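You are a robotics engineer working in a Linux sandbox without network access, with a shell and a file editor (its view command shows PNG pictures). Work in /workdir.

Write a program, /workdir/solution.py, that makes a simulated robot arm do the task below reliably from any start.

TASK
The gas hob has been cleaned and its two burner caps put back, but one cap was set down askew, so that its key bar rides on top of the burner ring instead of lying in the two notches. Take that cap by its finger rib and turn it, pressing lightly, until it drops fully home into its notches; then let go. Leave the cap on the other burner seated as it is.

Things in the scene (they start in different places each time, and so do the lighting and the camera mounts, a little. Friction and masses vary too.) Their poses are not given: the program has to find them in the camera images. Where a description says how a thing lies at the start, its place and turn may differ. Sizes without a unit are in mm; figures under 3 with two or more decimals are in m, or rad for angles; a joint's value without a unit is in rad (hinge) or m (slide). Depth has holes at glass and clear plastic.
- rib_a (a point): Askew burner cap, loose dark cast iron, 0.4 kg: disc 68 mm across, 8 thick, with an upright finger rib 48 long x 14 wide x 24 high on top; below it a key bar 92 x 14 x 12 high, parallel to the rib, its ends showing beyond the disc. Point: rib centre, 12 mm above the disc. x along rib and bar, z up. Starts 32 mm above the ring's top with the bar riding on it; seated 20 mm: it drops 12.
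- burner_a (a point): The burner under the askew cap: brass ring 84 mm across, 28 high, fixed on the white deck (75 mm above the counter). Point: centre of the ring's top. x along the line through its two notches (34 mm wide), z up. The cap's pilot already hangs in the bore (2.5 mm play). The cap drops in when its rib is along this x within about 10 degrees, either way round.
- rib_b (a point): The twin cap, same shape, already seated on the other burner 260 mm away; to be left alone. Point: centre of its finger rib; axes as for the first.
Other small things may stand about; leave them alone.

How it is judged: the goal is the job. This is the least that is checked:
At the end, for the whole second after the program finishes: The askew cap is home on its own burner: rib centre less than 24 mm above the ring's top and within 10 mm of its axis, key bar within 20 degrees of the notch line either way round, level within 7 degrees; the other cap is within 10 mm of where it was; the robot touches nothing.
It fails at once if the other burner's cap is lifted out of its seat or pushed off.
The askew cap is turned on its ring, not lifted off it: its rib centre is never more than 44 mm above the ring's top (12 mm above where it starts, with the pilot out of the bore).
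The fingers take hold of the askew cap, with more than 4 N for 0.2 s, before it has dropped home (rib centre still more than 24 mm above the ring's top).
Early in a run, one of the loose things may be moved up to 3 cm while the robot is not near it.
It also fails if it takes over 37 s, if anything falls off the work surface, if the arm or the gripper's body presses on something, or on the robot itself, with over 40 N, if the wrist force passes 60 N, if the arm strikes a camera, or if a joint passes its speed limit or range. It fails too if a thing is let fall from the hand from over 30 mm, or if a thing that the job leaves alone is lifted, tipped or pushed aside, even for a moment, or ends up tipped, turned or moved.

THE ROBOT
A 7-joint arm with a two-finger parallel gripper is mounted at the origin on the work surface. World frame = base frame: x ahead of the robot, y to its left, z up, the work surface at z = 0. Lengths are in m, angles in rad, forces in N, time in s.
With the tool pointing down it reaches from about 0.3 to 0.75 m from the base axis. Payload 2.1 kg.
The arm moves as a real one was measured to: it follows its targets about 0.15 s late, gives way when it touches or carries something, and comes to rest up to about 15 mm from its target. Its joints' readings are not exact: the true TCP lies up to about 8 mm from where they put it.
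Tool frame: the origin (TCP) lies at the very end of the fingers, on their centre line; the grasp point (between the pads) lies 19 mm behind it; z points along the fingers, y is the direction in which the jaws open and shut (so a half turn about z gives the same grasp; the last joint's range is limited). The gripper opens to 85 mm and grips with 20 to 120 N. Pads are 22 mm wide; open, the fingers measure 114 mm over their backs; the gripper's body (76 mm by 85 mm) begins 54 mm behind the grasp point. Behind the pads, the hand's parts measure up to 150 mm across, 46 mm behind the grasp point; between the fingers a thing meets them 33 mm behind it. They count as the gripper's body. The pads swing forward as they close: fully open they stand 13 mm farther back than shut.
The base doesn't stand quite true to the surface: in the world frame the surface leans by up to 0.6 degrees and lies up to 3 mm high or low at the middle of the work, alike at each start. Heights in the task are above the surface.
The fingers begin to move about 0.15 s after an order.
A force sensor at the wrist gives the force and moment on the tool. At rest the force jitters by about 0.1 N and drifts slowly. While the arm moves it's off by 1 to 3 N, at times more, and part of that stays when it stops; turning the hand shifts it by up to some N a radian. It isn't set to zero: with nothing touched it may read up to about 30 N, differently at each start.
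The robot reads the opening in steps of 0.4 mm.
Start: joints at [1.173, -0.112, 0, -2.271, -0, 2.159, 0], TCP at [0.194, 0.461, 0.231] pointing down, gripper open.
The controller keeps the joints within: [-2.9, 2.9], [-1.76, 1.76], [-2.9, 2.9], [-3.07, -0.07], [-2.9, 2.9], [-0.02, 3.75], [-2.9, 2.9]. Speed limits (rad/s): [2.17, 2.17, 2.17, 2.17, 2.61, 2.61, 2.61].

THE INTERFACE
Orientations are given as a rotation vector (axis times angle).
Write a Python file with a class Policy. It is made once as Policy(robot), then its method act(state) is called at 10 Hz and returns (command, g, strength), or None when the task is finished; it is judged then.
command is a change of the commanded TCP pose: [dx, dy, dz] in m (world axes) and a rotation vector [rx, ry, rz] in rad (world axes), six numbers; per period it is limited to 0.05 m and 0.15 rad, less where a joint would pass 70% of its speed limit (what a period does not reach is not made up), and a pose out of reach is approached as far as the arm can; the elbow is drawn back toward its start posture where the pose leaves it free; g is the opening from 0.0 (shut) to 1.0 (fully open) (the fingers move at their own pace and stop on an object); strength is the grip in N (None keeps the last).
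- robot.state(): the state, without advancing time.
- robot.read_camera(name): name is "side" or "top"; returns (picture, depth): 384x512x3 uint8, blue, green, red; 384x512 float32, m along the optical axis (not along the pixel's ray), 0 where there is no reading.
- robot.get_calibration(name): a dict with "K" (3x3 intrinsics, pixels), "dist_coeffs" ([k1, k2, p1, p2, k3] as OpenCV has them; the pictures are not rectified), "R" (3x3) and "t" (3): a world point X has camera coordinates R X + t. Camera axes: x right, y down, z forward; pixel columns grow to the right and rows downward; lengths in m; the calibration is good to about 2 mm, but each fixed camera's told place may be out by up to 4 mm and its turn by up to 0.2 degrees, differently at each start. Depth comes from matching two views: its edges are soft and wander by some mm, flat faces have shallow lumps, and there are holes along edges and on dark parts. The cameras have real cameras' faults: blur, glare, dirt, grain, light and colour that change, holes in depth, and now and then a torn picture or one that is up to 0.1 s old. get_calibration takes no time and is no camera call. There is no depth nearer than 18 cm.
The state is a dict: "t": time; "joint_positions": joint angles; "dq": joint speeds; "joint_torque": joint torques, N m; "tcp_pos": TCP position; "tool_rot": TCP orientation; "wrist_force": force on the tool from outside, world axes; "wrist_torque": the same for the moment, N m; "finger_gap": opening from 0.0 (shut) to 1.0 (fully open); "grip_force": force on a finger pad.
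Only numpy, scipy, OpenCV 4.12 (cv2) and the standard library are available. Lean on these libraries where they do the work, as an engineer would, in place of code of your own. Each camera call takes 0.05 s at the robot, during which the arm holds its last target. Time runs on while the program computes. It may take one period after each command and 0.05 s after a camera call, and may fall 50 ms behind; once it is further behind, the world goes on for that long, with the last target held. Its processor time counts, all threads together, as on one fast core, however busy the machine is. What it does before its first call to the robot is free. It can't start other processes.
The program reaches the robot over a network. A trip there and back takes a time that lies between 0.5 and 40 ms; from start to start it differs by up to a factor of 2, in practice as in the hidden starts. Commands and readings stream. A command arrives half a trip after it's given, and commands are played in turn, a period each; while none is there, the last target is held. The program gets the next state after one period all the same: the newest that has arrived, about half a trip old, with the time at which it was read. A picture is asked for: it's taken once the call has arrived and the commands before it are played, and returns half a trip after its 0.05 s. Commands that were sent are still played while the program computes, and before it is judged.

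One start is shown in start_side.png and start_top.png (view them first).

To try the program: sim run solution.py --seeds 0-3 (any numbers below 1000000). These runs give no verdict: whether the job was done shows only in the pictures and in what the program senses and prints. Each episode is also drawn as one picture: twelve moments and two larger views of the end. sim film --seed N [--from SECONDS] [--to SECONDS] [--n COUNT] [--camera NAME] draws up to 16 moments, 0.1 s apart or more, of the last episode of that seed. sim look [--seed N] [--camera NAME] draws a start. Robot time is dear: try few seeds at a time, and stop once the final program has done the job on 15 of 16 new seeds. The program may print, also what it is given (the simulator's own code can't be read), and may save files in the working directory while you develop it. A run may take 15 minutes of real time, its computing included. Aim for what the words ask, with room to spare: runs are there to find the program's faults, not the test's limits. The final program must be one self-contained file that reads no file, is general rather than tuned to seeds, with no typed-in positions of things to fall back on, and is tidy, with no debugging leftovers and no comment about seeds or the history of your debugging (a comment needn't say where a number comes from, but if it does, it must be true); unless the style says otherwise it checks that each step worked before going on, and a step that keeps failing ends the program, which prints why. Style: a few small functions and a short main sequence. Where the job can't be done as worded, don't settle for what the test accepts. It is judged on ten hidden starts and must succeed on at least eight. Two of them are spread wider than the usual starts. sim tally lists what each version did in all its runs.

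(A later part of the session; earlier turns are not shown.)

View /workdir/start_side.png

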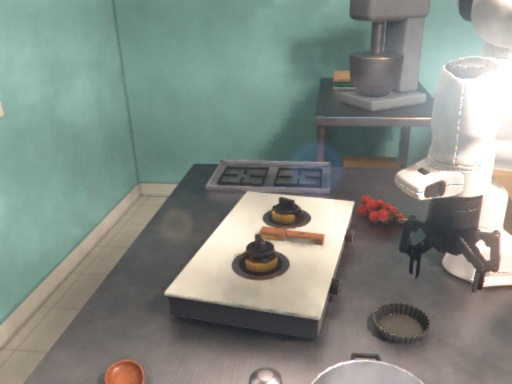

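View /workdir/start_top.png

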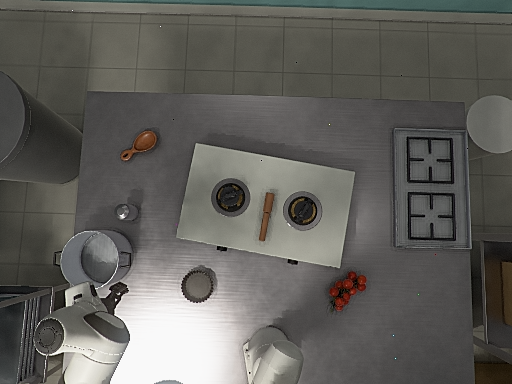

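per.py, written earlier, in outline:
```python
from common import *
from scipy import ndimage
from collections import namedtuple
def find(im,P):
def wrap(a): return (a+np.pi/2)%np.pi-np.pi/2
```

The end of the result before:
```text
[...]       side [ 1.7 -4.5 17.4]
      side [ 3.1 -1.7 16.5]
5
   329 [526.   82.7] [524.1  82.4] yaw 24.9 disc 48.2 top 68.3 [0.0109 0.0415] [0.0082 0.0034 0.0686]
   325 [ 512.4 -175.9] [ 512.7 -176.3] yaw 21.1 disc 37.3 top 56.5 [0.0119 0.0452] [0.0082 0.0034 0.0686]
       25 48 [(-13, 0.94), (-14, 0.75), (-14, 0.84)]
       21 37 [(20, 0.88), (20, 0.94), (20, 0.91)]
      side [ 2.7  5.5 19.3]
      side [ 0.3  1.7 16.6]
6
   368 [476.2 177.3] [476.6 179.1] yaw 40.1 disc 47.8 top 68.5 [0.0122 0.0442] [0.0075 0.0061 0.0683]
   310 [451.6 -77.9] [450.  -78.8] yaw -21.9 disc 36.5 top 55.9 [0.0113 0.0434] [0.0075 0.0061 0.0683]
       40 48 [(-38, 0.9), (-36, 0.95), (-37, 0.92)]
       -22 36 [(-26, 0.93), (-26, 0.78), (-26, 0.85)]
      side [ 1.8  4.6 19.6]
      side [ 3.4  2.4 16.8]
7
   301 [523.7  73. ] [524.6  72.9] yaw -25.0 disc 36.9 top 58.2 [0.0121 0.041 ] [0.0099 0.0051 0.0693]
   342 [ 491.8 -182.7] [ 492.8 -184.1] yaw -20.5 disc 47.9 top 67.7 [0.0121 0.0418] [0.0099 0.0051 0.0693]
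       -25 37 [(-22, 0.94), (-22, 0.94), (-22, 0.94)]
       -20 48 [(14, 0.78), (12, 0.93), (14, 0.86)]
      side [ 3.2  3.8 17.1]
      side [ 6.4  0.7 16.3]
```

```bash
cd /workdir; cat > exp.py <<'E'
import sys; sys.path.insert(0,'/workdir')
import numpy as np, pickle
from scipy.spatial.transform import Rotation as Rot
from per import *
def down(yaw): return Rot.from_euler('z',yaw)*Rot.from_euler('x',np.pi)
class Policy:
    def __init__(s,robot):
        s.r=robot; s.g=.6; s.gen=s.main(); s.ph='';s.f0=np.zeros(3);s.t0=np.zeros(3);s.ref=np.zeros(3); s.cum=np.zeros(3)
    def act(s,st):
        s.st=st; s.p=st['tcp_pos']; s.R=Rot.from_rotvec(st['tool_rot']); s.f=st['wrist_force']-s.f0
        c=next(s.gen,None)
        M=s.R.as_matrix()
        if s.ph: print(f"{st['t']:.1f} {s.ph} p",((s.p-s.ref)*1e3).round(1),'c',(s.cum*1e3).round(1),'yaw %.1f'%np.degrees(np.arctan2(M[1,0],M[0,0])),'tilt',np.degrees(M[:2,2]).round(1),'f',s.f.round(1),'m',(st['wrist_torque']-s.t0).round(2),'g %.1f %.0f'%(st['finger_gap']*85,st['grip_force']))
        if c is None: return None
        s.cum+=c[:3]
        return c,s.g,30
    def move(s,p,yaw,T):
        d=np.r_[p-s.p,(down(yaw)*s.R.inv()).as_rotvec()]
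        u=np.linspace(0,1,int(T*10)+1)
        for w in np.diff(3*u**2-2*u**3): yield d*w
    def wait(s,n):
        for _ in range(n): yield np.zeros(6)
    def main(s):
        cal=s.r.get_calibration('top')
        im,D=fuse([s.r.read_camera('top') for _ in range(7)]); o,h=find(im,cloud(D,cal))
        c,yaw,dz,disc=max(o,key=lambda a:a[3]); n=np.radians(notch(im,h,cal,c,yaw,dz)[2][0]); turn=wrap(n-yaw)
        print('turn',np.degrees(turn))
        s.ref=np.r_[c,dz+.048]; s.cum=s.p-s.ref
        hov=s.ref+[0,0,.06]
        yield from s.move(np.r_[c,.24],yaw,3)
        s.ph='hov'
        yield from s.wait(5)
        yield from s.move(hov,yaw,1); yield from s.wait(5)
        for _ in range(15): yield .25*np.r_[hov-s.p,(down(yaw)*s.R.inv()).as_rotvec()]
        yield from s.wait(3)
        pickle.dump(dict(st=s.st,side=[s.r.read_camera('side') for _ in range(5)],side_cal=s.r.get_calibration('side'),ref=s.ref),open('/workdir/hover.pkl','wb'))
        s.f0=s.st['wrist_force'];s.t0=s.st['wrist_torque']; s.ph='down'
        yield np.zeros(6)
        for _ in range(70):
            if s.f[2]>5: break
            yield np.r_[.2*(hov-s.p)[:2],-.003 if s.p[2]-s.ref[2]>.015 else -.001,0,0,0]
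        s.ph='touch'; yield from s.wait(4)
        z=s.p[2]
        for _ in range(20):
            if s.p[2]>z+.004: break
            yield np.r_[0,0,.0015,0,0,0]
        yield from s.wait(3); s.ph='close'
        for g in np.r_[np.linspace(.6,.1,15),np.zeros(8)]:
            s.g=g; yield np.r_[s.f[:2]*.0002,0,0,0,0]
        s.ph='press'
        for _ in range(15): yield np.r_[(s.f-[0,0,6])*.0002,0,0,0]
        s.ph='turn'
        for _ in range(int(abs(turn)/.035)): yield np.r_[(s.f-[0,0,6])*.0002,0,0,.035*np.sign(turn)]
        s.ph='seat'
        for _ in range(20): yield np.r_[(s.f-[0,0,6])*.0002,0,0,0]
        s.g=.6; s.ph='open';yield from s.wait(8)
        s.ph=''
        for _ in range(10): yield np.r_[0,0,.01,0,0,0]
E
sim run exp.py --seeds 0-0; ls pics
```

```text
seed 0: ran (24.43 s)
  peaks (forces smoothed over 0.04 s; joint_speed as a share of its limit): {'wrist_N': 7.47, 'joint_speed': 0.31}
  printed:
       314 [607.1  43.2] [608.9  45.1] yaw -45.4 disc 36.7 top 56.2 [0.013  0.0417] [0.0084 0.0073 0.0687]
       357 [ 551.9 -205.7] [ 552.5 -208.5] yaw -50.3 disc 48.0 top 68.0 [0.0115 0.0422] [0.0084 0.0073 0.0687]
    turn 51.26654370560057
    3.5 hov p [ -5.2   1.3 119. ] c [ -0.    0.  120.2] yaw -47.0 tilt [ 1.4 -1.3] f [  8.6  14.6 -26.7] m [0.42 0.12 0.11] g 51.1 0
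    3.6 hov p [ -1.7  -3.3 118.6] c [ -0.    0.  120.2] yaw -48.1 tilt [ 1.2 -1.4] f [  8.7  13.9 -26.5] m [0.43 0.09 0.09] g 51.1 0
    3.7 hov p [ 1.000e-01 -4.200e+00  1.181e+02] c [ -0.    0.  120.2] yaw -48.6 tilt [ 1.1 -1.3] f [  8.2  14.4 -26.5] m [0.46 0.08 0.1 ] g 51.1 0
    3.8 hov p [  0.7  -3.2 118. ] c [ -0.    0.  120.2] yaw -48.8 tilt [ 1.  -1.2] f [  8.3  14.7 -26.1] m [0.52 0.11 0.11] g 51.1 0
    3.9 hov p [  1.   -2.6 118. ] c [ -0.    0.  120.2] yaw -48.9 tilt [ 1.  -1.1] f [  8.5  14.8 -26.2] m [0.52 0.1  0.1 ] g 51.1 0
    4.0 hov p [  1.2  -2.5 117.9] c [ -0.    0.  120.2] yaw -48.9 tilt [ 1. -1.] f [  8.2  14.7 -26.2] m [0.49 0.12 0.11] g 51.1 0
    4.1 hov p [  1.4  -2.4 117.7] c [-0.000e+00  1.000e-01  1.186e+02] yaw -49.0 tilt [ 1.1 -0.9] f [  8.3  14.7 -26.1] m [0.48 0.1  0.1 ] g 51.1 0
    4.2 hov p [  1.5  -2.1 117.3] c [-1.000e-01  3.000e-01  1.142e+02] yaw -49.0 tilt [ 1.1 -0.8] f [  8.2  14.7 -26.2] m [0.47 0.11 0.11] g 51.1 0
    4.3 hov p [  1.5  -1.7 116.5] c [ -0.3   0.5 107.7] yaw -49.1 tilt [ 1.  -0.6] f [  8.5  14.7 -25.5] m [0.49 0.08 0.09] g 51.1 0
    4.4 hov p [  1.   -1.5 113.2] c [-0.4  0.9 99.8] yaw -49.2 tilt [ 0.7 -0.5] f [  7.6  15.5 -25.7] m [0.47 0.1  0.1 ] g 51.1 0
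    4.5 hov p [ -0.3  -1.2 106.6] c [-0.6  1.2 91.3] yaw -49.3 tilt [ 0.1 -0.4] f [  8.8  15.6 -26.5] m [0.46 0.06 0.09] g 51.1 0
    4.6 hov p [-2.6 -0.7 97.8] c [-0.8  1.6 82.7] yaw -49.4 tilt [-0.8 -0.2] f [  8.4  15.  -26.7] m [0.45 0.02 0.1 ] g 51.1 0
    4.7 hov p [-4.9 -0.2 88.7] c [-1.   1.9 74.8] yaw -49.6 tilt [-1.6  0. ] f [  8.2  13.8 -26.5] m [ 0.46 -0.    0.08] g 51.1 0
    4.8 hov p [-5.6 -0.  80.3] c [-1.1  2.2 68.4] yaw -49.7 tilt [-2.   0.1] f [  7.7  14.  -26.1] m [ 0.44 -0.04  0.09] g 51.1 0
    4.9 hov p [-5.8  0.1 72.7] c [-1.2  2.4 64. ] yaw -49.9 tilt [-2.3  0.2] f [  8.3  14.1 -26.6] m [ 0.45 -0.06  0.07] g 51.1 0
    5.0 hov p [-5.7  0.2 66.7] c [-1.2  2.5 62.4] yaw -50.0 tilt [-2.4  0.3] f [  8.4  14.3 -26.7] m [ 0.44 -0.05  0.05] g 51.1 0
    5.1 hov p [-5.6  0.2 63.2] c [-1.2  2.5 62.4] yaw -50.1 tilt [-2.4  0.4] f [  8.4  14.3 -27.2] m [ 0.43 -0.07  0.06] g 51.1 0
    5.2 hov p [-5.2  0.4 62.3] c [-1.2  2.5 62.4] yaw -50.2 tilt [-2.4  0.5] f [  7.9  14.3 -26.3] m [ 0.44 -0.04  0.07] g 51.1 0
    5.3 hov p [-4.9  0.6 62.1] c [-1.2  2.5 62.4] yaw -50.3 tilt [-2.3  0.6] f [  8.2  14.4 -26. ] m [ 0.45 -0.06  0.06] g 51.1 0
    5.4 hov p [-4.7  0.8 61.9] c [-1.2  2.5 62.4] yaw -50.3 tilt [-2.3  0.7] f [  8.2  14.9 -26.2] m [ 0.42 -0.04  0.08] g 51.1 0
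    5.5 hov p [-4.5  1.1 61.7] c [-1.2  2.5 62.4] yaw -50.3 tilt [-2.2  0.8] f [  8.1  14.7 -26.1] m [ 0.44 -0.07  0.07] g 51.1 0
    5.6 hov p [-4.4  1.3 61.6] c [-0.1  2.2 61.9] yaw -50.4 tilt [-2.2  0.8] f [  8.2  14.8 -26.3] m [ 0.42 -0.05  0.07] g 51.1 0
    5.7 hov p [-3.3  1.3 61.6] c [ 1.   1.9 61.5] yaw -50.4 tilt [-2.   0.9] f [  8.7  14.7 -25.8] m [ 0.41 -0.03  0.07] g 51.1 0
    5.8 hov p [-1.3  0.8 61.5] c [ 1.8  1.6 61.1] yaw -50.4 tilt [-1.5  0.8] f [  8.4  14.3 -25.8] m [ 0.43 -0.03  0.07] g 51.1 0
    5.9 hov p [ 0.3  0.4 60.4] c [ 2.2  1.4 60.7] yaw -50.4 tilt [-1.1  0.7] f [  8.6  14.4 -25.8] m [ 0.43 -0.    0.08] g 51.1 0
    6.0 hov p [ 1.6  0.2 59. ] c [ 2.1  1.3 60.6] yaw -50.4 tilt [-0.6  0.6] f [  8.5  14.5 -25.8] m [0.43 0.03 0.08] g 51.1 0
    6.1 hov p [ 2.5  0.1 57.7] c [ 1.7  1.2 60.9] yaw -50.4 tilt [-0.3  0.5] f [  8.2  15.2 -26.2] m [0.44 0.05 0.07] g 51.1 0
    6.2 hov p [ 3.1  0.2 57.2] c [ 1.   1.2 61.5] yaw -50.4 tilt [-0.   0.5] f [  8.2  14.8 -26.2] m [0.41 0.06 0.09] g 51.1 0
    6.3 hov p [ 3.   0.5 57.6] c [ 0.3  1.1 62.2] yaw -50.4 tilt [0.2 0.5] f [  8.   14.8 -26.4] m [0.43 0.05 0.09] g 51.1 0
    6.4 hov p [ 2.5  1.  58.5] c [-0.5  1.  62.8] yaw -50.5 tilt [0.3 0.5] f [  8.7  14.9 -26.6] m [0.43 0.05 0.08] g 51.1 0
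    6.5 hov p [ 1.7  1.2 59.6] c [-1.1  0.7 63.2] yaw -50.5 tilt [0.4 0.5] f [  8.  15. -26.] m [0.45 0.08 0.1 ] g 51.1 0
    6.6 hov p [ 0.9  1.2 60.4] c [-1.5  0.4 63.3] yaw -50.4 tilt [0.4 0.4] f [  7.9  14.6 -26.3] m [0.45 0.07 0.1 ] g 51.1 0
    6.7 hov p [ 0.2  1.1 60.7] c [-1.7  0.1 63.2] yaw -50.4 tilt [0.3 0.3] f [  8.3  14.9 -26. ] m [0.45 0.08 0.1 ] g 51.1 0
    6.8 hov p [-0.2  0.9 60.7] c [-1.8 -0.2 63. ] yaw -50.3 tilt [0.3 0.2] f [  8.2  14.8 -26.3] m [0.45 0.07 0.11] g 51.1 0
    6.9 hov p [-0.4  0.6 60.6] c [-1.7 -0.4 62.8] yaw -50.3 tilt [0.2 0.1] f [  8.2  14.8 -26.2] m [0.47 0.06 0.09] g 51.1 0
    7.0 hov p [-0.5  0.4 60.5] c [-1.6 -0.5 62.7] yaw -50.3 tilt [ 0.2 -0. ] f [  8.3  15.  -26.2] m [0.47 0.07 0.11] g 51.1 0
    7.1 hov p [-0.6  0.3 60.4] c [-1.6 -0.5 62.7] yaw -50.2 tilt [ 0.1 -0.1] f [  8.2  14.9 -26.3] m [0.46 0.05 0.1 ] g 51.1 0
    7.2 hov p [-0.7  0.2 60.3] c [-1.6 -0.5 62.7] yaw -50.2 tilt [ 0.1 -0.1] f [  8.1  15.2 -26.4] m [0.47 0.07 0.11] g 51.1 0
    7.3 down p [-0.7  0.2 60.3] c [-1.6 -0.5 62.7] yaw -50.2 tilt [ 0.1 -0.1] f [  8.3  15.  -26.5] m [0. 0. 0.] g 51.1 0
    7.7 down p [-0.7  0.2 60.2] c [-1.6 -0.5 62.7] yaw -50.2 tilt [ 0.1 -0.1] f [0.2 0.  0.2] m [ 0.02 -0.01 -0.  ] g 51.1 0
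    7.8 down p [-0.7  0.2 60.2] c [-1.5 -0.6 59.7] yaw -50.2 tilt [ 0.1 -0.1] f [0.1 0.2 0.1] m [ 0.02 -0.   -0.01] g 51.1 0
    7.9 down p [-1.   0.4 59.8] c [-1.3 -0.6 56.7] yaw -50.2 tilt [ 0.1 -0. ] f [0.1 0.7 0.8] m [ 0.02 -0.02  0.  ] g 51.1 0
    8.0 down p [-1.8  0.7 58.1] c [-1.1 -0.7 53.7] yaw -50.2 tilt [ 0.1 -0. ] f [-0.1 -0.6  0.4] m [ 0.01 -0.02 -0.02] g 51.1 0
    8.1 down p [-2.7  1.1 55.8] c [-0.8 -0.9 50.7] yaw -50.2 tilt [ 0.1 -0. ] f [-0.2  0.1  0.6] m [-0.01 -0.   -0.01] g 51.1 0
    8.2 down p [-3.4  1.4 53.4] c [-0.2 -1.1 47.7] yaw -50.2 tilt [ 0.1 -0. ] f [-0.6  0.   0.7] m [ 0.01  0.03 -0.  ] g 51.1 0
    8.3 down p [-3.5  1.4 50.9] c [ 0.4 -1.3 44.7] yaw -50.2 tilt [ 0.2 -0. ] f [-0.3 -0.4  0.7] m [ 0.02  0.01 -0.  ] g 51.1 0
    8.4 down p [-3.   1.2 48. ] c [ 1.1 -1.6 41.7] yaw -50.2 tilt [ 0.2 -0. ] f [-0.4 -0.2  0.8] m [ 0.01  0.01 -0.02] g 51.1 0
    8.5 down p [-2.3  1.  44.8] c [ 1.7 -1.9 38.7] yaw -50.2 tilt [ 0.2 -0.1] f [-0.4  0.3  0.3] m [ 0.01 -0.   -0.03] g 51.1 0
    8.6 down p [-1.6  0.6 41.5] c [ 2.2 -2.1 35.7] yaw -50.2 tilt [ 0.2 -0.1] f [ 0.  -1.1 -0.1] m [ 0.01  0.   -0.  ] g 51.1 0
    8.7 down p [-1.1  0.4 38.3] c [ 2.5 -2.2 32.7] yaw -50.2 tilt [ 0.2 -0.1] f [ 0.1 -0.4  1. ] m [-0.  0. -0.] g 51.1 0
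    8.8 down p [-0.5  0.1 35.4] c [ 2.7 -2.3 29.7] yaw -50.2 tilt [ 0.2 -0.1] f [-0.1  0.1 -0.4] m [0.01 0.   0.02] g 51.1 0
    8.9 down p [-0.1 -0.1 32.5] c [ 2.8 -2.3 26.7] yaw -50.2 tilt [ 0.2 -0.1] f [-0.3 -0.3  0.7] m [ 0.02 -0.   -0.01] g 51.1 0
    9.0 down p [ 0.2 -0.2 29.5] c [ 2.9 -2.3 23.7] yaw -50.2 tilt [ 0.2 -0.1] f [-0.2 -0.4  0.7] m [-0.   -0.    0.01] g 51.1 0
    9.1 down p [ 0.3 -0.2 26.4] c [ 2.8 -2.3 20.7] yaw -50.3 tilt [ 0.2 -0.1] f [-0.4 -0.7  0.5] m [-0.01 -0.01  0.  ] g 51.1 0
    9.2 down p [ 0.3 -0.2 23.4] c [ 2.8 -2.2 17.7] yaw -50.3 tilt [ 0.1 -0.1] f [-0.3 -0.9  0.1] m [ 0.01 -0.   -0.01] g 51.1 0
    9.3 down p [ 0.2 -0.2 20.4] c [ 2.7 -2.2 14.7] yaw -50.3 tilt [ 0.1 -0.1] f [ 0.1 -0.3  0.1] m [ 0.02 -0.01 -0.01] g 51.1 0
    9.4 down p [ 0.1 -0.2 17.4] c [ 2.7 -2.1 11.7] yaw -50.3 tilt [ 0.1 -0.1] f [-0.  -0.4  0.7] m [ 0.    0.   -0.01] g 51.1 0
    9.5 down p [ 0.1 -0.1 14.4] c [ 2.7 -2.1  8.7] yaw -50.3 tilt [ 0.1 -0.1] f [-0.3 -0.2 -0.1] m [-0.   -0.01 -0.01] g 51.1 0
    9.6 down p [ 0.  -0.1 11.4] c [ 2.6 -2.1  7.7] yaw -50.3 tilt [ 0.1 -0.1] f [ 0.7 -0.3  0.7] m [ 0.   -0.01 -0.01] g 51.1 0
    9.7 down p [ 0.1 -0.1  8.9] c [ 2.6 -2.   6.7] yaw -50.3 tilt [ 0.1 -0.1] f [-0.5 -0.5 -0.2] m [ 0.01 -0.   -0.02] g 51.1 0
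    9.8 down p [ 0.3 -0.2  7.6] c [ 2.6 -2.   5.7] yaw -50.3 tilt [ 0.1 -0.1] f [ 0.2 -0.3  0.1] m [ 0.02  0.01 -0.  ] g 51.1 0
    9.9 down p [ 0.4 -0.2  7.1] c [ 2.6 -2.   4.7] yaw -50.3 tilt [ 0.2 -0.1] f [-0.  -0.2  0.4] m [ 0.01  0.   -0.01] g 51.1 0
    10.0 down p [ 0.4 -0.2  6.5] c [ 2.5 -1.9  3.7] yaw -50.3 tilt [ 0.2 -0.1] f [-0.4 -0.2  0.3] m [ 0.01 -0.   -0.01] g 51.1 0
    10.1 down p [ 0.2 -0.1  5.6] c [ 2.4 -1.9  2.7] yaw -50.3 tilt [ 0.2 -0.1] f [ 0.4 -0.3  0.2] m [ 0.01 -0.02  0.  ] g 51.1 0
    10.2 down p [ 0.  -0.1  4.5] c [ 2.4 -1.9  1.7] yaw -50.3 tilt [ 0.2 -0.1] f [-0.4 -0.1  0.4] m [-0.01  0.02 -0.01] g 51.1 0
    10.3 down p [-0.  -0.   3.4] c [ 2.4 -1.9  0.7] yaw -50.3 tilt [ 0.2 -0.1] f [-0.  -0.6  0.3] m [ 0.01 -0.02 -0.  ] g 51.1 0
    10.4 down p [-0.  -0.   2.4] c [ 2.4 -1.9 -0.3] yaw -50.3 tilt [ 0.2 -0.1] f [-0.1 -0.1  0.7] m [ 0.01 -0.01  0.  ] g 51.1 0
    10.5 down p [ 0.  -0.   1.4] c [ 2.4 -1.9 -1.3] yaw -50.3 tilt [ 0.2 -0.1] f [ 0.  -0.2  0.4] m [ 0.03 -0.01  0.  ] g 51.1 0
    10.6 down p [-0.  -0.   0.4] c [ 2.4 -1.9 -2.3] yaw -50.3 tilt [ 0.2 -0.1] f [ 0.1 -0.4  0.5] m [ 0.03  0.   -0.01] g 51.1 0
    10.7 down p [-0.  -0.  -0.6] c [ 2.4 -1.8 -3.3] yaw -50.3 tilt [ 0.2 -0.1] f [-0.7  0.   4.3] m [0.12 0.18 0.  ] g 51.1 2
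    10.8 down p [ 0.  -0.  -0.6] c [ 2.4 -1.8 -4.3] yaw -50.3 tilt [ 0.2 -0.1] f [-1.3  0.1  4.5] m [ 0.12  0.33 -0.01] g 51.1 2
    10.9 down p [ 0.  -0.  -0.6] c [ 2.4 -1.8 -5.3] yaw -50.3 tilt [ 0.2 -0.1] f [-1.   0.3  4.4] m [0.14 0.31 0.01] g 51.1 2
    11.0 down p [ 0.  -0.  -0.7] c [ 2.4 -1.8 -6.3] yaw -50.3 tilt [ 0.2 -0.1] f [-1.   0.3  4.5] m [ 0.15  0.3  -0.01] g 51.1 2
    11.1 touch p [ 0.  -0.  -0.7] c [ 2.4 -1.8 -7.3] yaw -50.3 tilt [ 0.2 -0.1] f [-1.6  0.3  5.6] m [0.14 0.39 0.  ] g 51.1 3
    11.2 touch p [ 0.  -0.  -0.7] c [ 2.4 -1.8 -7.3] yaw -50.3 tilt [ 0.2 -0.1] f [-1.9  0.7  6.5] m [0.19 0.48 0.  ] g 51.1 3
    11.3 touch p [-0.  -0.  -0.8] c [ 2.4 -1.8 -7.3] yaw -50.3 tilt [ 0.2 -0.1] f [-1.9  0.5  6.8] m [ 0.2   0.48 -0.  ] g 51.1 3
    11.4 touch p [ 0.  -0.  -0.8] c [ 2.4 -1.8 -7.3] yaw -50.3 tilt [ 0.2 -0.2] f [-1.9  0.4  7.1] m [ 0.21  0.49 -0.01] g 51.1 3
    11.5 touch p [ 0.  -0.  -0.8] c [ 2.4 -1.8 -7.3] yaw -50.3 tilt [ 0.2 -0.2] f [-1.9  0.6  7.2] m [0.22 0.5  0.01] g 51.1 3
    11.6 touch p [-0.  -0.  -0.8] c [ 2.4 -1.8 -5.8] yaw -50.3 tilt [ 0.2 -0.2] f [-2.   0.6  7.2] m [ 0.22  0.52 -0.  ] g 51.1 3
    11.7 touch p [ 0.  -0.  -0.8] c [ 2.4 -1.8 -4.3] yaw -50.3 tilt [ 0.2 -0.2] f [-2.1  0.7  7.4] m [ 0.22  0.55 -0.  ] g 51.1 4
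    11.8 touch p [ 0.  -0.  -0.7] c [ 2.4 -1.8 -2.8] yaw -50.3 tilt [ 0.2 -0.2] f [-1.9  0.6  7.3] m [0.22 0.55 0.01] g 51.1 4
    11.9 touch p [ 0.  -0.  -0.7] c [ 2.4 -1.8 -1.3] yaw -50.3 tilt [ 0.2 -0.2] f [-1.6  0.4  6. ] m [0.19 0.46 0.  ] g 51.1 3
    12.0 touch p [ 0.1 -0.  -0.6] c [ 2.4 -1.8  0.2] yaw -50.3 tilt [ 0.2 -0.2] f [-1.3  0.4  4.6] m [0.15 0.35 0.  ] g 51.1 2
    12.1 touch p [ 0.1 -0.  -0.6] c [ 2.4 -1.8  1.7] yaw -50.3 tilt [ 0.2 -0.2] f [-0.9  0.3  3.4] m [0.14 0.29 0.01] g 51.1 1
    12.2 touch p [ 0.1 -0.  -0.5] c [ 2.4 -1.8  3.2] yaw -50.3 tilt [ 0.2 -0.2] f [-0.9  0.3  2.1] m [ 0.1   0.22 -0.01] g 51.1 1
    12.3 touch p [ 0.1 -0.1 -0.5] c [ 2.4 -1.8  4.7] yaw -50.3 tilt [ 0.2 -0.2] f [-0.5  0.   0.6] m [ 0.08  0.15 -0.01] g 51.1 0
    12.4 touch p [ 0.2 -0.1 -0.3] c [ 2.4 -1.8  6.2] yaw -50.3 tilt [ 0.2 -0.2] f [-0.4  0.1  0.1] m [ 0.03 -0.   -0.  ] g 51.1 0
    12.5 touch p [ 0.6 -0.2  0.6] c [ 2.4 -1.8  7.7] yaw -50.3 tilt [ 0.3 -0.2] f [ 0.1  0.3 -0. ] m [ 0.02  0.   -0.01] g 51.1 0
    12.6 touch p [ 1.1 -0.3  2.2] c [ 2.4 -1.8  9.2] yaw -50.3 tilt [ 0.4 -0.2] f [-0.1  0.1  0.6] m [0.04 0.01 0.  ] g 51.1 0
    12.7 touch p [ 1.7 -0.5  4. ] c [ 2.4 -1.8 10.7] yaw -50.3 tilt [ 0.6 -0.3] f [-0.3 -0.4 -0. ] m [0.03 0.01 0.  ] g 51.1 0
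    12.8 touch p [ 2.3 -0.7  5.6] c [ 2.4 -1.8 10.7] yaw -50.3 tilt [ 0.8 -0.3] f [-0.2 -0.3 -0. ] m [ 0.02  0.03 -0.01] g 51.1 0
    12.9 touch p [ 2.6 -0.8  6.7] c [ 2.4 -1.8 10.7] yaw -50.2 tilt [ 0.9 -0.4] f [-0.  -0.5  0.2] m [ 0.03  0.02 -0.01] g 51.1 0
    13.0 close p [ 2.7 -0.8  6.9] c [ 2.4 -1.8 10.7] yaw -50.2 tilt [ 0.9 -0.4] f [ 0.2 -0.4  0.1] m [ 0.02  0.05 -0.01] g 51.1 0
    13.1 close p [ 2.7 -0.8  6.9] c [ 2.4 -1.9 10.7] yaw -50.3 tilt [ 0.9 -0.4] f [ 0.1 -0.3  0.2] m [0.03 0.03 0.  ] g 51.1 0
    13.2 close p [ 2.7 -0.8  6.9] c [ 2.4 -2.  10.7] yaw -50.2 tilt [ 0.9 -0.4] f [ 0.  -0.4  0.4] m [0.02 0.04 0.01] g 51.1 0
    13.3 close p [ 2.7 -0.9  6.9] c [ 2.4 -2.  10.7] yaw -50.2 tilt [ 0.9 -0.4] f [ 0.2 -0.6  0.2] m [ 0.01  0.02 -0.  ] g 48.5 0
    13.4 close p [ 2.6 -0.9  6.9] c [ 2.5 -2.2 10.7] yaw -50.2 tilt [ 0.9 -0.4] f [-0.1 -0.2  0.2] m [0.03 0.06 0.01] g 45.5 0
    13.5 close p [ 2.6 -1.   6.9] c [ 2.5 -2.2 10.7] yaw -50.3 tilt [ 0.9 -0.4] f [-0.2 -0.1  0.3] m [0.03 0.05 0.01] g 42.6 0
    13.6 close p [ 2.6 -1.1  6.9] c [ 2.4 -2.2 10.7] yaw -50.3 tilt [ 0.9 -0.4] f [-0.1 -0.2  0.2] m [0.02 0.04 0.  ] g 39.2 0
    13.7 close p [ 2.5 -1.2  6.9] c [ 2.4 -2.3 10.7] yaw -50.3 tilt [ 0.9 -0.4] f [-0.2 -0.3  0.2] m [0.02 0.04 0.  ] g 36.3 0
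    13.8 close p [ 2.5 -1.2  6.9] c [ 2.4 -2.3 10.7] yaw -50.3 tilt [ 0.9 -0.4] f [ 0.1 -0.4  0.1] m [0.03 0.04 0.  ] g 33.3 0
    13.9 close p [ 2.5 -1.2  6.9] c [ 2.4 -2.4 10.7] yaw -50.3 tilt [ 0.9 -0.4] f [-0.3 -0.3  0.2] m [0.05 0.05 0.  ] g 30.4 0
    14.0 close p [ 2.5 -1.3  6.9] c [ 2.3 -2.5 10.7] yaw -50.3 tilt [ 0.9 -0.4] f [-0.1 -0.3  0.4] m [0.03 0.04 0.  ] g 27.4 0
    14.1 close p [ 2.4 -1.6  6.9] c [ 2.3 -2.5 10.7] yaw -50.2 tilt [ 0.9 -0.4] f [ 0.1 -0.6  0.5] m [-0.02  0.07  0.01] g 24.1 0
    14.2 close p [ 2.2 -2.   7. ] c [ 2.3 -2.6 10.7] yaw -50.3 tilt [ 0.9 -0.4] f [-0.3 -0.6  0.2] m [-0.03  0.17  0.02] g 21.1 0
    14.3 close p [ 2.1 -2.3  7. ] c [ 2.2 -2.8 10.7] yaw -50.3 tilt [ 0.9 -0.5] f [-1.1 -0.4  1.9] m [-0.05  0.32  0.01] g 18.1 1
    14.4 close p [ 2.  -2.9  7.1] c [ 2.  -2.8 10.7] yaw -50.3 tilt [ 0.8 -0.5] f [ 0.4 -0.5  0.9] m [ 0.02 -0.    0.03] g 15.2 1
    14.5 close p [ 1.7 -3.7  7.1] c [ 2.1 -2.9 10.7] yaw -50.2 tilt [ 0.8 -0.6] f [-3.5  0.4  1.5] m [0.07 0.93 0.  ] g 13.3 30
    14.6 close p [ 1.6 -3.8  7.1] c [ 1.4 -2.9 10.7] yaw -50.3 tilt [ 0.8 -0.6] f [-0.9 -1.4 -0.3] m [-0.3   0.32  0.  ] g 13.3 29
    14.7 close p [ 1.6 -3.9  7.1] c [ 1.2 -3.2 10.7] yaw -50.3 tilt [ 0.8 -0.6] f [-0.8 -1.2 -0.6] m [-0.17  0.27 -0.  ] g 13.3 29
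    14.8 close p [ 1.6 -3.9  7.1] c [ 1.1 -3.4 10.7] yaw -50.3 tilt [ 0.8 -0.6] f [-0.9 -0.9 -0.7] m [-0.11  0.26 -0.  ] g 13.3 29
    14.9 close p [ 1.6 -3.9  7.1] c [ 0.9 -3.6 10.7] yaw -50.3 tilt [ 0.8 -0.6] f [-0.6 -0.8 -0.7] m [-0.06  0.24  0.01] g 13.3 29
    15.0 close p [ 1.6 -3.9  7.1] c [ 0.8 -3.7 10.7] yaw -50.3 tilt [ 0.8 -0.6] f [-0.9 -0.6 -0.7] m [-0.03  0.22 -0.  ] g 13.3 29
    15.1 close p [ 1.6 -3.9  7.1] c [ 0.6 -3.8 10.7] yaw -50.3 tilt [ 0.8 -0.6] f [-0.7 -0.4 -0.7] m [0.02 0.22 0.01] g 13.3 29
    15.2 close p [ 1.6 -4.   7.1] c [ 0.4 -3.9 10.7] yaw -50.3 tilt [ 0.8 -0.6] f [-0.7 -0.3 -0.8] m [0.05 0.2  0.01] g 13.3 29
    15.3 press p [ 1.6 -3.9  7.1] c [ 0.3 -4.  10.7] yaw -50.3 tilt [ 0.8 -0.6] f [-0.7 -0.3 -0.5] m [0.06 0.23 0.  ] g 13.3 29
    15.4 press p [ 1.6 -4.   7.1] c [ 0.2 -4.   9.4] yaw -50.3 tilt [ 0.8 -0.6] f [-1.  -0.2 -0.6] m [0.09 0.2  0.01] g 13.3 29
    15.5 press p [ 1.6 -3.9  7.1] c [-0. -4.  8.] yaw -50.3 tilt [ 0.8 -0.6] f [-0.8 -0.3 -0.3] m [ 0.1   0.17 -0.  ] g 13.3 29
    15.6 press p [ 1.5 -3.9  7.1] c [-0.2 -4.1  6.8] yaw -50.3 tilt [ 0.8 -0.6] f [-0.2 -0.2  0.6] m [0.09 0.08 0.02] g 13.3 29
    15.7 press p [ 1.5 -3.9  7. ] c [-0.2 -4.2  5.7] yaw -50.3 tilt [ 0.8 -0.5] f [ 0.1 -0.1  1.2] m [0.1  0.03 0.02] g 13.3 29
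    15.8 press p [ 1.4 -4.   7. ] c [-0.2 -4.2  4.7] yaw -50.3 tilt [ 0.8 -0.5] f [ 0.1 -0.2  1.9] m [ 0.1  -0.05  0.01] g 13.3 29
    15.9 press p [ 1.4 -4.   7. ] c [-0.2 -4.2  3.9] yaw -50.3 tilt [ 0.8 -0.5] f [ 0.3 -0.3  2.2] m [ 0.1  -0.1   0.02] g 13.3 29
    16.0 press p [ 1.4 -4.   7. ] c [-0.1 -4.3  3.1] yaw -50.3 tilt [ 0.8 -0.5] f [ 0.4 -0.2  2.7] m [ 0.09 -0.16  0.03] g 13.3 29
    16.1 press p [ 1.3 -4.   6.9] c [-0.  -4.3  2.5] yaw -50.3 tilt [ 0.8 -0.5] f [ 0.6 -0.2  2.9] m [ 0.07 -0.19  0.02] g 13.3 29
    16.2 press p [ 1.3 -4.   6.9] c [ 0.1 -4.4  1.9] yaw -50.3 tilt [ 0.8 -0.5] f [ 0.7 -0.3  3.4] m [ 0.07 -0.22  0.02] g 13.3 29
    16.3 press p [ 1.3 -4.   6.9] c [ 0.2 -4.4  1.3] yaw -50.3 tilt [ 0.8 -0.5] f [ 0.6 -0.2  3.5] m [ 0.07 -0.25  0.01] g 13.3 29
    16.4 press p [ 1.3 -4.   6.9] c [ 0.3 -4.5  0.8] yaw -50.3 tilt [ 0.8 -0.5] f [ 0.8 -0.6  3.8] m [ 0.06 -0.26  0.02] g 13.3 29
    16.5 press p [ 1.3 -4.   6.9] c [ 0.5 -4.6  0.4] yaw -50.3 tilt [ 0.8 -0.5] f [ 0.6 -0.2  4.4] m [ 0.05 -0.22  0.01] g 13.3 29
    16.6 press p [ 1.3 -4.   6.9] c [ 0.6 -4.6  0.1] yaw -50.3 tilt [ 0.8 -0.5] f [ 0.6 -0.3  4.8] m [ 0.09 -0.19  0.02] g 13.3 29
    16.7 press p [ 1.3 -4.   6.9] c [ 0.7 -4.7 -0.1] yaw -50.3 tilt [ 0.8 -0.5] f [0.5 0.  5.1] m [ 0.08 -0.18  0.04] g 13.3 29
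    16.8 turn p [ 1.3 -3.9  6.8] c [ 0.8 -4.7 -0.3] yaw -50.3 tilt [ 0.8 -0.5] f [ 0.5 -0.1  5.1] m [ 0.12 -0.17  0.04] g 13.3 29
    16.9 turn p [ 1.3 -4.   6.9] c [ 0.9 -4.7 -0.5] yaw -50.3 tilt [ 0.8 -0.5] f [ 0.3 -0.2  5.4] m [ 0.09 -0.14  0.04] g 13.3 29
    17.0 turn p [ 1.3 -3.9  6.8] c [ 1.  -4.7 -0.6] yaw -50.2 tilt [ 0.8 -0.5] f [ 0.4 -0.5  5.6] m [ 0.01 -0.13 -0.02] g 13.3 29
    17.1 turn p [ 1.3 -3.9  6.8] c [ 1.  -4.8 -0.7] yaw -49.7 tilt [ 0.8 -0.6] f [ 0.  -0.2  7.2] m [ 0.02  0.03 -0.05] g 13.3 29
    17.2 turn p [ 1.3 -4.   6.8] c [ 1.  -4.9 -0.5] yaw -48.3 tilt [ 0.8 -0.6] f [-0.  -0.5  6.3] m [ 0.08  0.04 -0.08] g 13.3 29
    17.3 turn p [ 1.2 -4.1  6.8] c [ 1.  -5.  -0.4] yaw -46.5 tilt [ 0.8 -0.5] f [-0.3 -0.4  6.5] m [ 0.05  0.03 -0.07] g 13.3 29
    17.4 turn p [ 1.1 -4.3  6.8] c [ 1.  -5.  -0.3] yaw -44.6 tilt [ 0.8 -0.5] f [-0.4 -0.5  5.6] m [ 0.04  0.02 -0.07] g 13.3 29
    17.5 turn p [ 1.1 -4.4  6.8] c [ 0.9 -5.1 -0.4] yaw -42.6 tilt [ 0.8 -0.4] f [0.  0.2 5.3] m [-0.02  0.04 -0.06] g 13.3 29
    17.6 turn p [ 1.  -4.6  6.8] c [ 0.9 -5.1 -0.5] yaw -40.6 tilt [ 0.9 -0.4] f [0.1 0.3 5.5] m [-0.03  0.05 -0.07] g 13.3 29
    17.7 turn p [ 0.9 -4.7  6.8] c [ 0.9 -5.  -0.6] yaw -38.6 tilt [ 0.9 -0.3] f [-1.2  0.2  5.7] m [-0.06  0.05 -0.1 ] g 13.3 29
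    17.8 turn p [ 0.9 -4.8  6.8] c [ 0.7 -5.  -0.7] yaw -36.6 tilt [ 0.9 -0.3] f [-0.2 -0.8  6.1] m [-0.09  0.09 -0.11] g 13.3 29
    17.9 turn p [ 0.8 -4.9  6.7] c [ 0.7 -5.1 -0.7] yaw -34.6 tilt [ 0.9 -0.3] f [0.1 0.1 6.1] m [-0.12  0.09 -0.11] g 13.3 29
    18.0 turn p [ 0.7 -5.   6.7] c [ 0.7 -5.1 -0.6] yaw -32.6 tilt [ 0.9 -0.2] f [-0.9 -0.2  5.8] m [-0.12  0.09 -0.11] g 13.3 29
    18.1 turn p [ 0.7 -5.1  6.7] c [ 0.5 -5.2 -0.7] yaw -30.6 tilt [ 0.9 -0.2] f [-0.2 -0.3  6.1] m [-0.15  0.14 -0.12] g 13.3 29
    18.2 turn p [ 0.6 -5.2  6.7] c [ 0.5 -5.2 -0.7] yaw -28.6 tilt [ 0.9 -0.1] f [-0.9 -1.4  6.3] m [-0.18  0.15 -0.14] g 13.3 29
    18.3 turn p [ 0.5 -5.3  6.7] c [ 0.3 -5.5 -0.6] yaw -26.6 tilt [ 0.9 -0.1] f [-0.3 -0.5  6.6] m [-0.18  0.16 -0.13] g 13.3 29
    18.4 turn p [ 0.4 -5.5  6.7] c [ 0.2 -5.6 -0.5] yaw -24.6 tilt [ 1. -0.] f [-0.8 -0.2  6.8] m [-0.15  0.15 -0.13] g 13.3 29
    18.5 turn p [ 0.4 -5.6  6.7] c [ 0.1 -5.6 -0.3] yaw -22.6 tilt [1. 0.] f [-0.7 -0.4  6.2] m [-0.14  0.15 -0.14] g 13.3 29
    18.6 turn p [ 0.3 -5.7  6.7] c [-0.1 -5.7 -0.3] yaw -20.6 tilt [1. 0.] f [-0.6  0.3  6.4] m [-0.19  0.18 -0.14] g 13.3 30
    18.7 turn p [ 0.2 -5.8  6.6] c [-0.2 -5.6 -0.2] yaw -18.6 tilt [1.  0.1] f [-0.3 -0.1  6.5] m [-0.16  0.2  -0.15] g 13.3 30
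    18.8 turn p [ 0.2 -5.8  6.6] c [-0.3 -5.7 -0.1] yaw -16.5 tilt [1.  0.1] f [-0.6  1.   6.6] m [-0.18  0.23 -0.15] g 13.3 30
    18.9 turn p [ 0.1 -5.9  6.6] c [-0.4 -5.5  0. ] yaw -14.5 tilt [1.  0.2] f [ 0.1 -0.1  6.4] m [-0.2   0.22 -0.16] g 13.3 30
    19.0 turn p [ 0.  -5.9  6.5] c [-0.4 -5.5  0.1] yaw -12.5 tilt [1.  0.2] f [-0.3 -0.9  5.8] m [-0.22  0.25 -0.16] g 13.3 30
    19.1 turn p [-0.2 -5.9  6.3] c [-0.4 -5.7  0. ] yaw -10.5 tilt [1.  0.2] f [-0.3 -0.3  5.6] m [-0.12  0.11 -0.16] g 13.3 30
    19.2 turn p [-0.5 -5.8  6.1] c [-0.5 -5.7 -0. ] yaw -8.5 tilt [1.  0.3] f [-1.1  0.1  6.6] m [-0.19  0.37 -0.17] g 13.3 29
    19.3 seat p [-0.7 -5.7  5.9] c [-0.7 -5.7  0.1] yaw -6.5 tilt [1.  0.3] f [-0.6 -0.5  4.9] m [-0.18  0.26 -0.17] g 13.3 29
    19.4 seat p [-1.  -5.6  5.6] c [-0.8 -5.8 -0.1] yaw -4.5 tilt [1.  0.4] f [ 0.3 -0.2  3.5] m [-0.23  0.02 -0.18] g 13.3 29
    19.5 seat p [-3.1 -5.5  2.2] c [-0.7 -5.8 -0.6] yaw -3.0 tilt [0.7 0.5] f [ 0.3 -2.  -2.8] m [-0.82 -0.13 -0.07] g 13.3 30
    19.6 seat p [-4.4 -5.8 -3.1] c [-0.7 -6.2 -2.4] yaw -2.5 tilt [0.4 0.6] f [ 0.9 -0.5 -4.5] m [-0.52 -0.32 -0.14] g 13.3 30
    19.7 seat p [-4.  -5.8 -5.1] c [-0.5 -6.3 -4.5] yaw -2.3 tilt [0.4 0.6] f [-0.1 -0.1 -1.6] m [-0.29 -0.2  -0.14] g 13.3 30
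    19.8 seat p [-4.  -5.7 -5.2] c [-0.5 -6.4 -6. ] yaw -2.2 tilt [0.4 0.7] f [-0.6 -0.4 -0.5] m [-0.43 -0.08 -0.16] g 13.3 30
    19.9 seat p [-4.  -5.7 -5.2] c [-0.6 -6.4 -7.3] yaw -2.2 tilt [0.4 0.7] f [-0.7 -0.2  0.2] m [-0.4  -0.02 -0.14] g 13.3 31
    20.0 seat p [-4.1 -5.6 -5.3] c [-0.8 -6.5 -8.5] yaw -2.2 tilt [0.4 0.7] f [-1.1  0.   1.3] m [-0.39  0.06 -0.15] g 13.3 31
    20.1 seat p [-4.1 -5.7 -5.4] c [-1.  -6.5 -9.4] yaw -2.2 tilt [0.4 0.7] f [-1.6  0.   2.8] m [-0.36  0.13 -0.15] g 13.3 31
    20.2 seat p [-4.1 -5.6 -5.4] c [ -1.3  -6.5 -10.1] yaw -2.2 tilt [0.4 0.7] f [-1.9  0.1  4.1] m [-0.33  0.23 -0.14] g 13.3 31
    20.3 seat p [-4.1 -5.6 -5.4] c [ -1.7  -6.4 -10.5] yaw -2.1 tilt [0.4 0.7] f [-1.6  0.3  4.9] m [-0.24  0.22 -0.13] g 13.3 31
    20.4 seat p [-4.  -5.7 -5.4] c [ -2.   -6.4 -10.7] yaw -2.1 tilt [0.4 0.6] f [-1.9  0.4  5.6] m [-0.21  0.26 -0.14] g 13.3 31
    20.5 seat p [-4.  -5.6 -5.5] c [ -2.4  -6.3 -10.8] yaw -2.1 tilt [0.4 0.6] f [-2.   0.4  6.2] m [-0.2   0.29 -0.14] g 13.3 31
    20.6 seat p [-4.1 -5.6 -5.5] c [ -2.8  -6.2 -10.7] yaw -2.1 tilt [0.4 0.6] f [-2.   0.6  6.4] m [-0.19  0.31 -0.15] g 13.3 31
    20.7 seat p [-4.1 -5.6 -5.5] c [ -3.2  -6.1 -10.7] yaw -2.1 tilt [0.4 0.6] f [-2.   0.5  6.9] m [-0.17  0.3  -0.16] g 13.3 31
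    20.8 seat p [-4.1 -5.6 -5.5] c [ -3.6  -6.  -10.5] yaw -2.1 tilt [0.4 0.6] f [-2.   0.6  7.2] m [-0.2   0.32 -0.16] g 13.3 31
    20.9 seat p [-4.1 -5.7 -5.5] c [ -4.   -5.9 -10.2] yaw -2.1 tilt [0.4 0.6] f [-2.2  0.8  7.4] m [-0.14  0.31 -0.16] g 13.3 32
    21.0 seat p [-4.1 -5.7 -5.5] c [ -4.4  -5.7 -10. ] yaw -2.1 tilt [0.4 0.6] f [-2.1  0.9  7.5] m [-0.11  0.29 -0.17] g 13.3 32
    21.1 seat p [-4.1 -5.6 -5.6] c [-4.8 -5.5 -9.7] yaw -2.1 tilt [0.4 0.6] f [-1.9  1.1  7.4] m [-0.09  0.27 -0.18] g 13.3 32
    21.2 seat p [-4.1 -5.7 -5.5] c [-5.2 -5.3 -9.4] yaw -2.1 tilt [0.4 0.6] f [-1.4  0.8  7.5] m [-0.08  0.21 -0.17] g 13.3 32
    21.3 open p [-4.1 -5.6 -5.5] c [-5.5 -5.2 -9.1] yaw -2.1 tilt [0.4 0.6] f [-1.4  1.1  6.8] m [-0.08  0.14 -0.17] g 13.3 31
    21.4 open p [-4.1 -5.7 -5.5] c [-5.5 -5.2 -9.1] yaw -2.1 tilt [0.5 0.6] f [-1.1  0.9  6.8] m [-0.07  0.07 -0.18] g 13.3 31
    21.5 open p [-4.3 -5.7 -5.8] c [-5.5 -5.2 -9.1] yaw -2.0 tilt [0.5 0.6] f [ 0.2 -0.2  1. ] m [-0.3  -0.21 -0.13] g 16.7 0
    21.6 open p [-6.7 -4.9 -8.5] c [-5.5 -5.2 -9.1] yaw -2.0 tilt [0.3 0.7] f [-0.1  0.7 -0.1] m [-0.2  -0.1  -0.14] g 31.5 0
    21.7 open p [-7.6 -4.4 -9.9] c [-5.5 -5.2 -9.1] yaw -1.9 tilt [0.3 0.6] f [0.1 0.4 0.1] m [-0.2  -0.12 -0.13] g 46.3 0
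    21.8 open p [-7.4 -4.5 -9.8] c [-5.5 -5.2 -9.1] yaw -1.9 tilt [0.3 0.6] f [0.5 0.5 0.3] m [-0.2  -0.15 -0.15] g 51.1 0
    21.9 open p [-7.3 -4.6 -9.8] c [-5.5 -5.2 -9.1] yaw -1.9 tilt [0.3 0.6] f [0.1 0.4 0.7] m [-0.22 -0.15 -0.14] g 51.1 0
    22.0 open p [-7.4 -4.7 -9.8] c [-5.5 -5.2 -9.1] yaw -1.9 tilt [0.3 0.6] f [0.3 0.4 0.3] m [-0.21 -0.15 -0.15] g 51.1 0
seed 0 drawn, picture: /workdir/pics/film_9_0.png
1 run
film_9_0.png
```

View /workdir/pics/film_9_0.png

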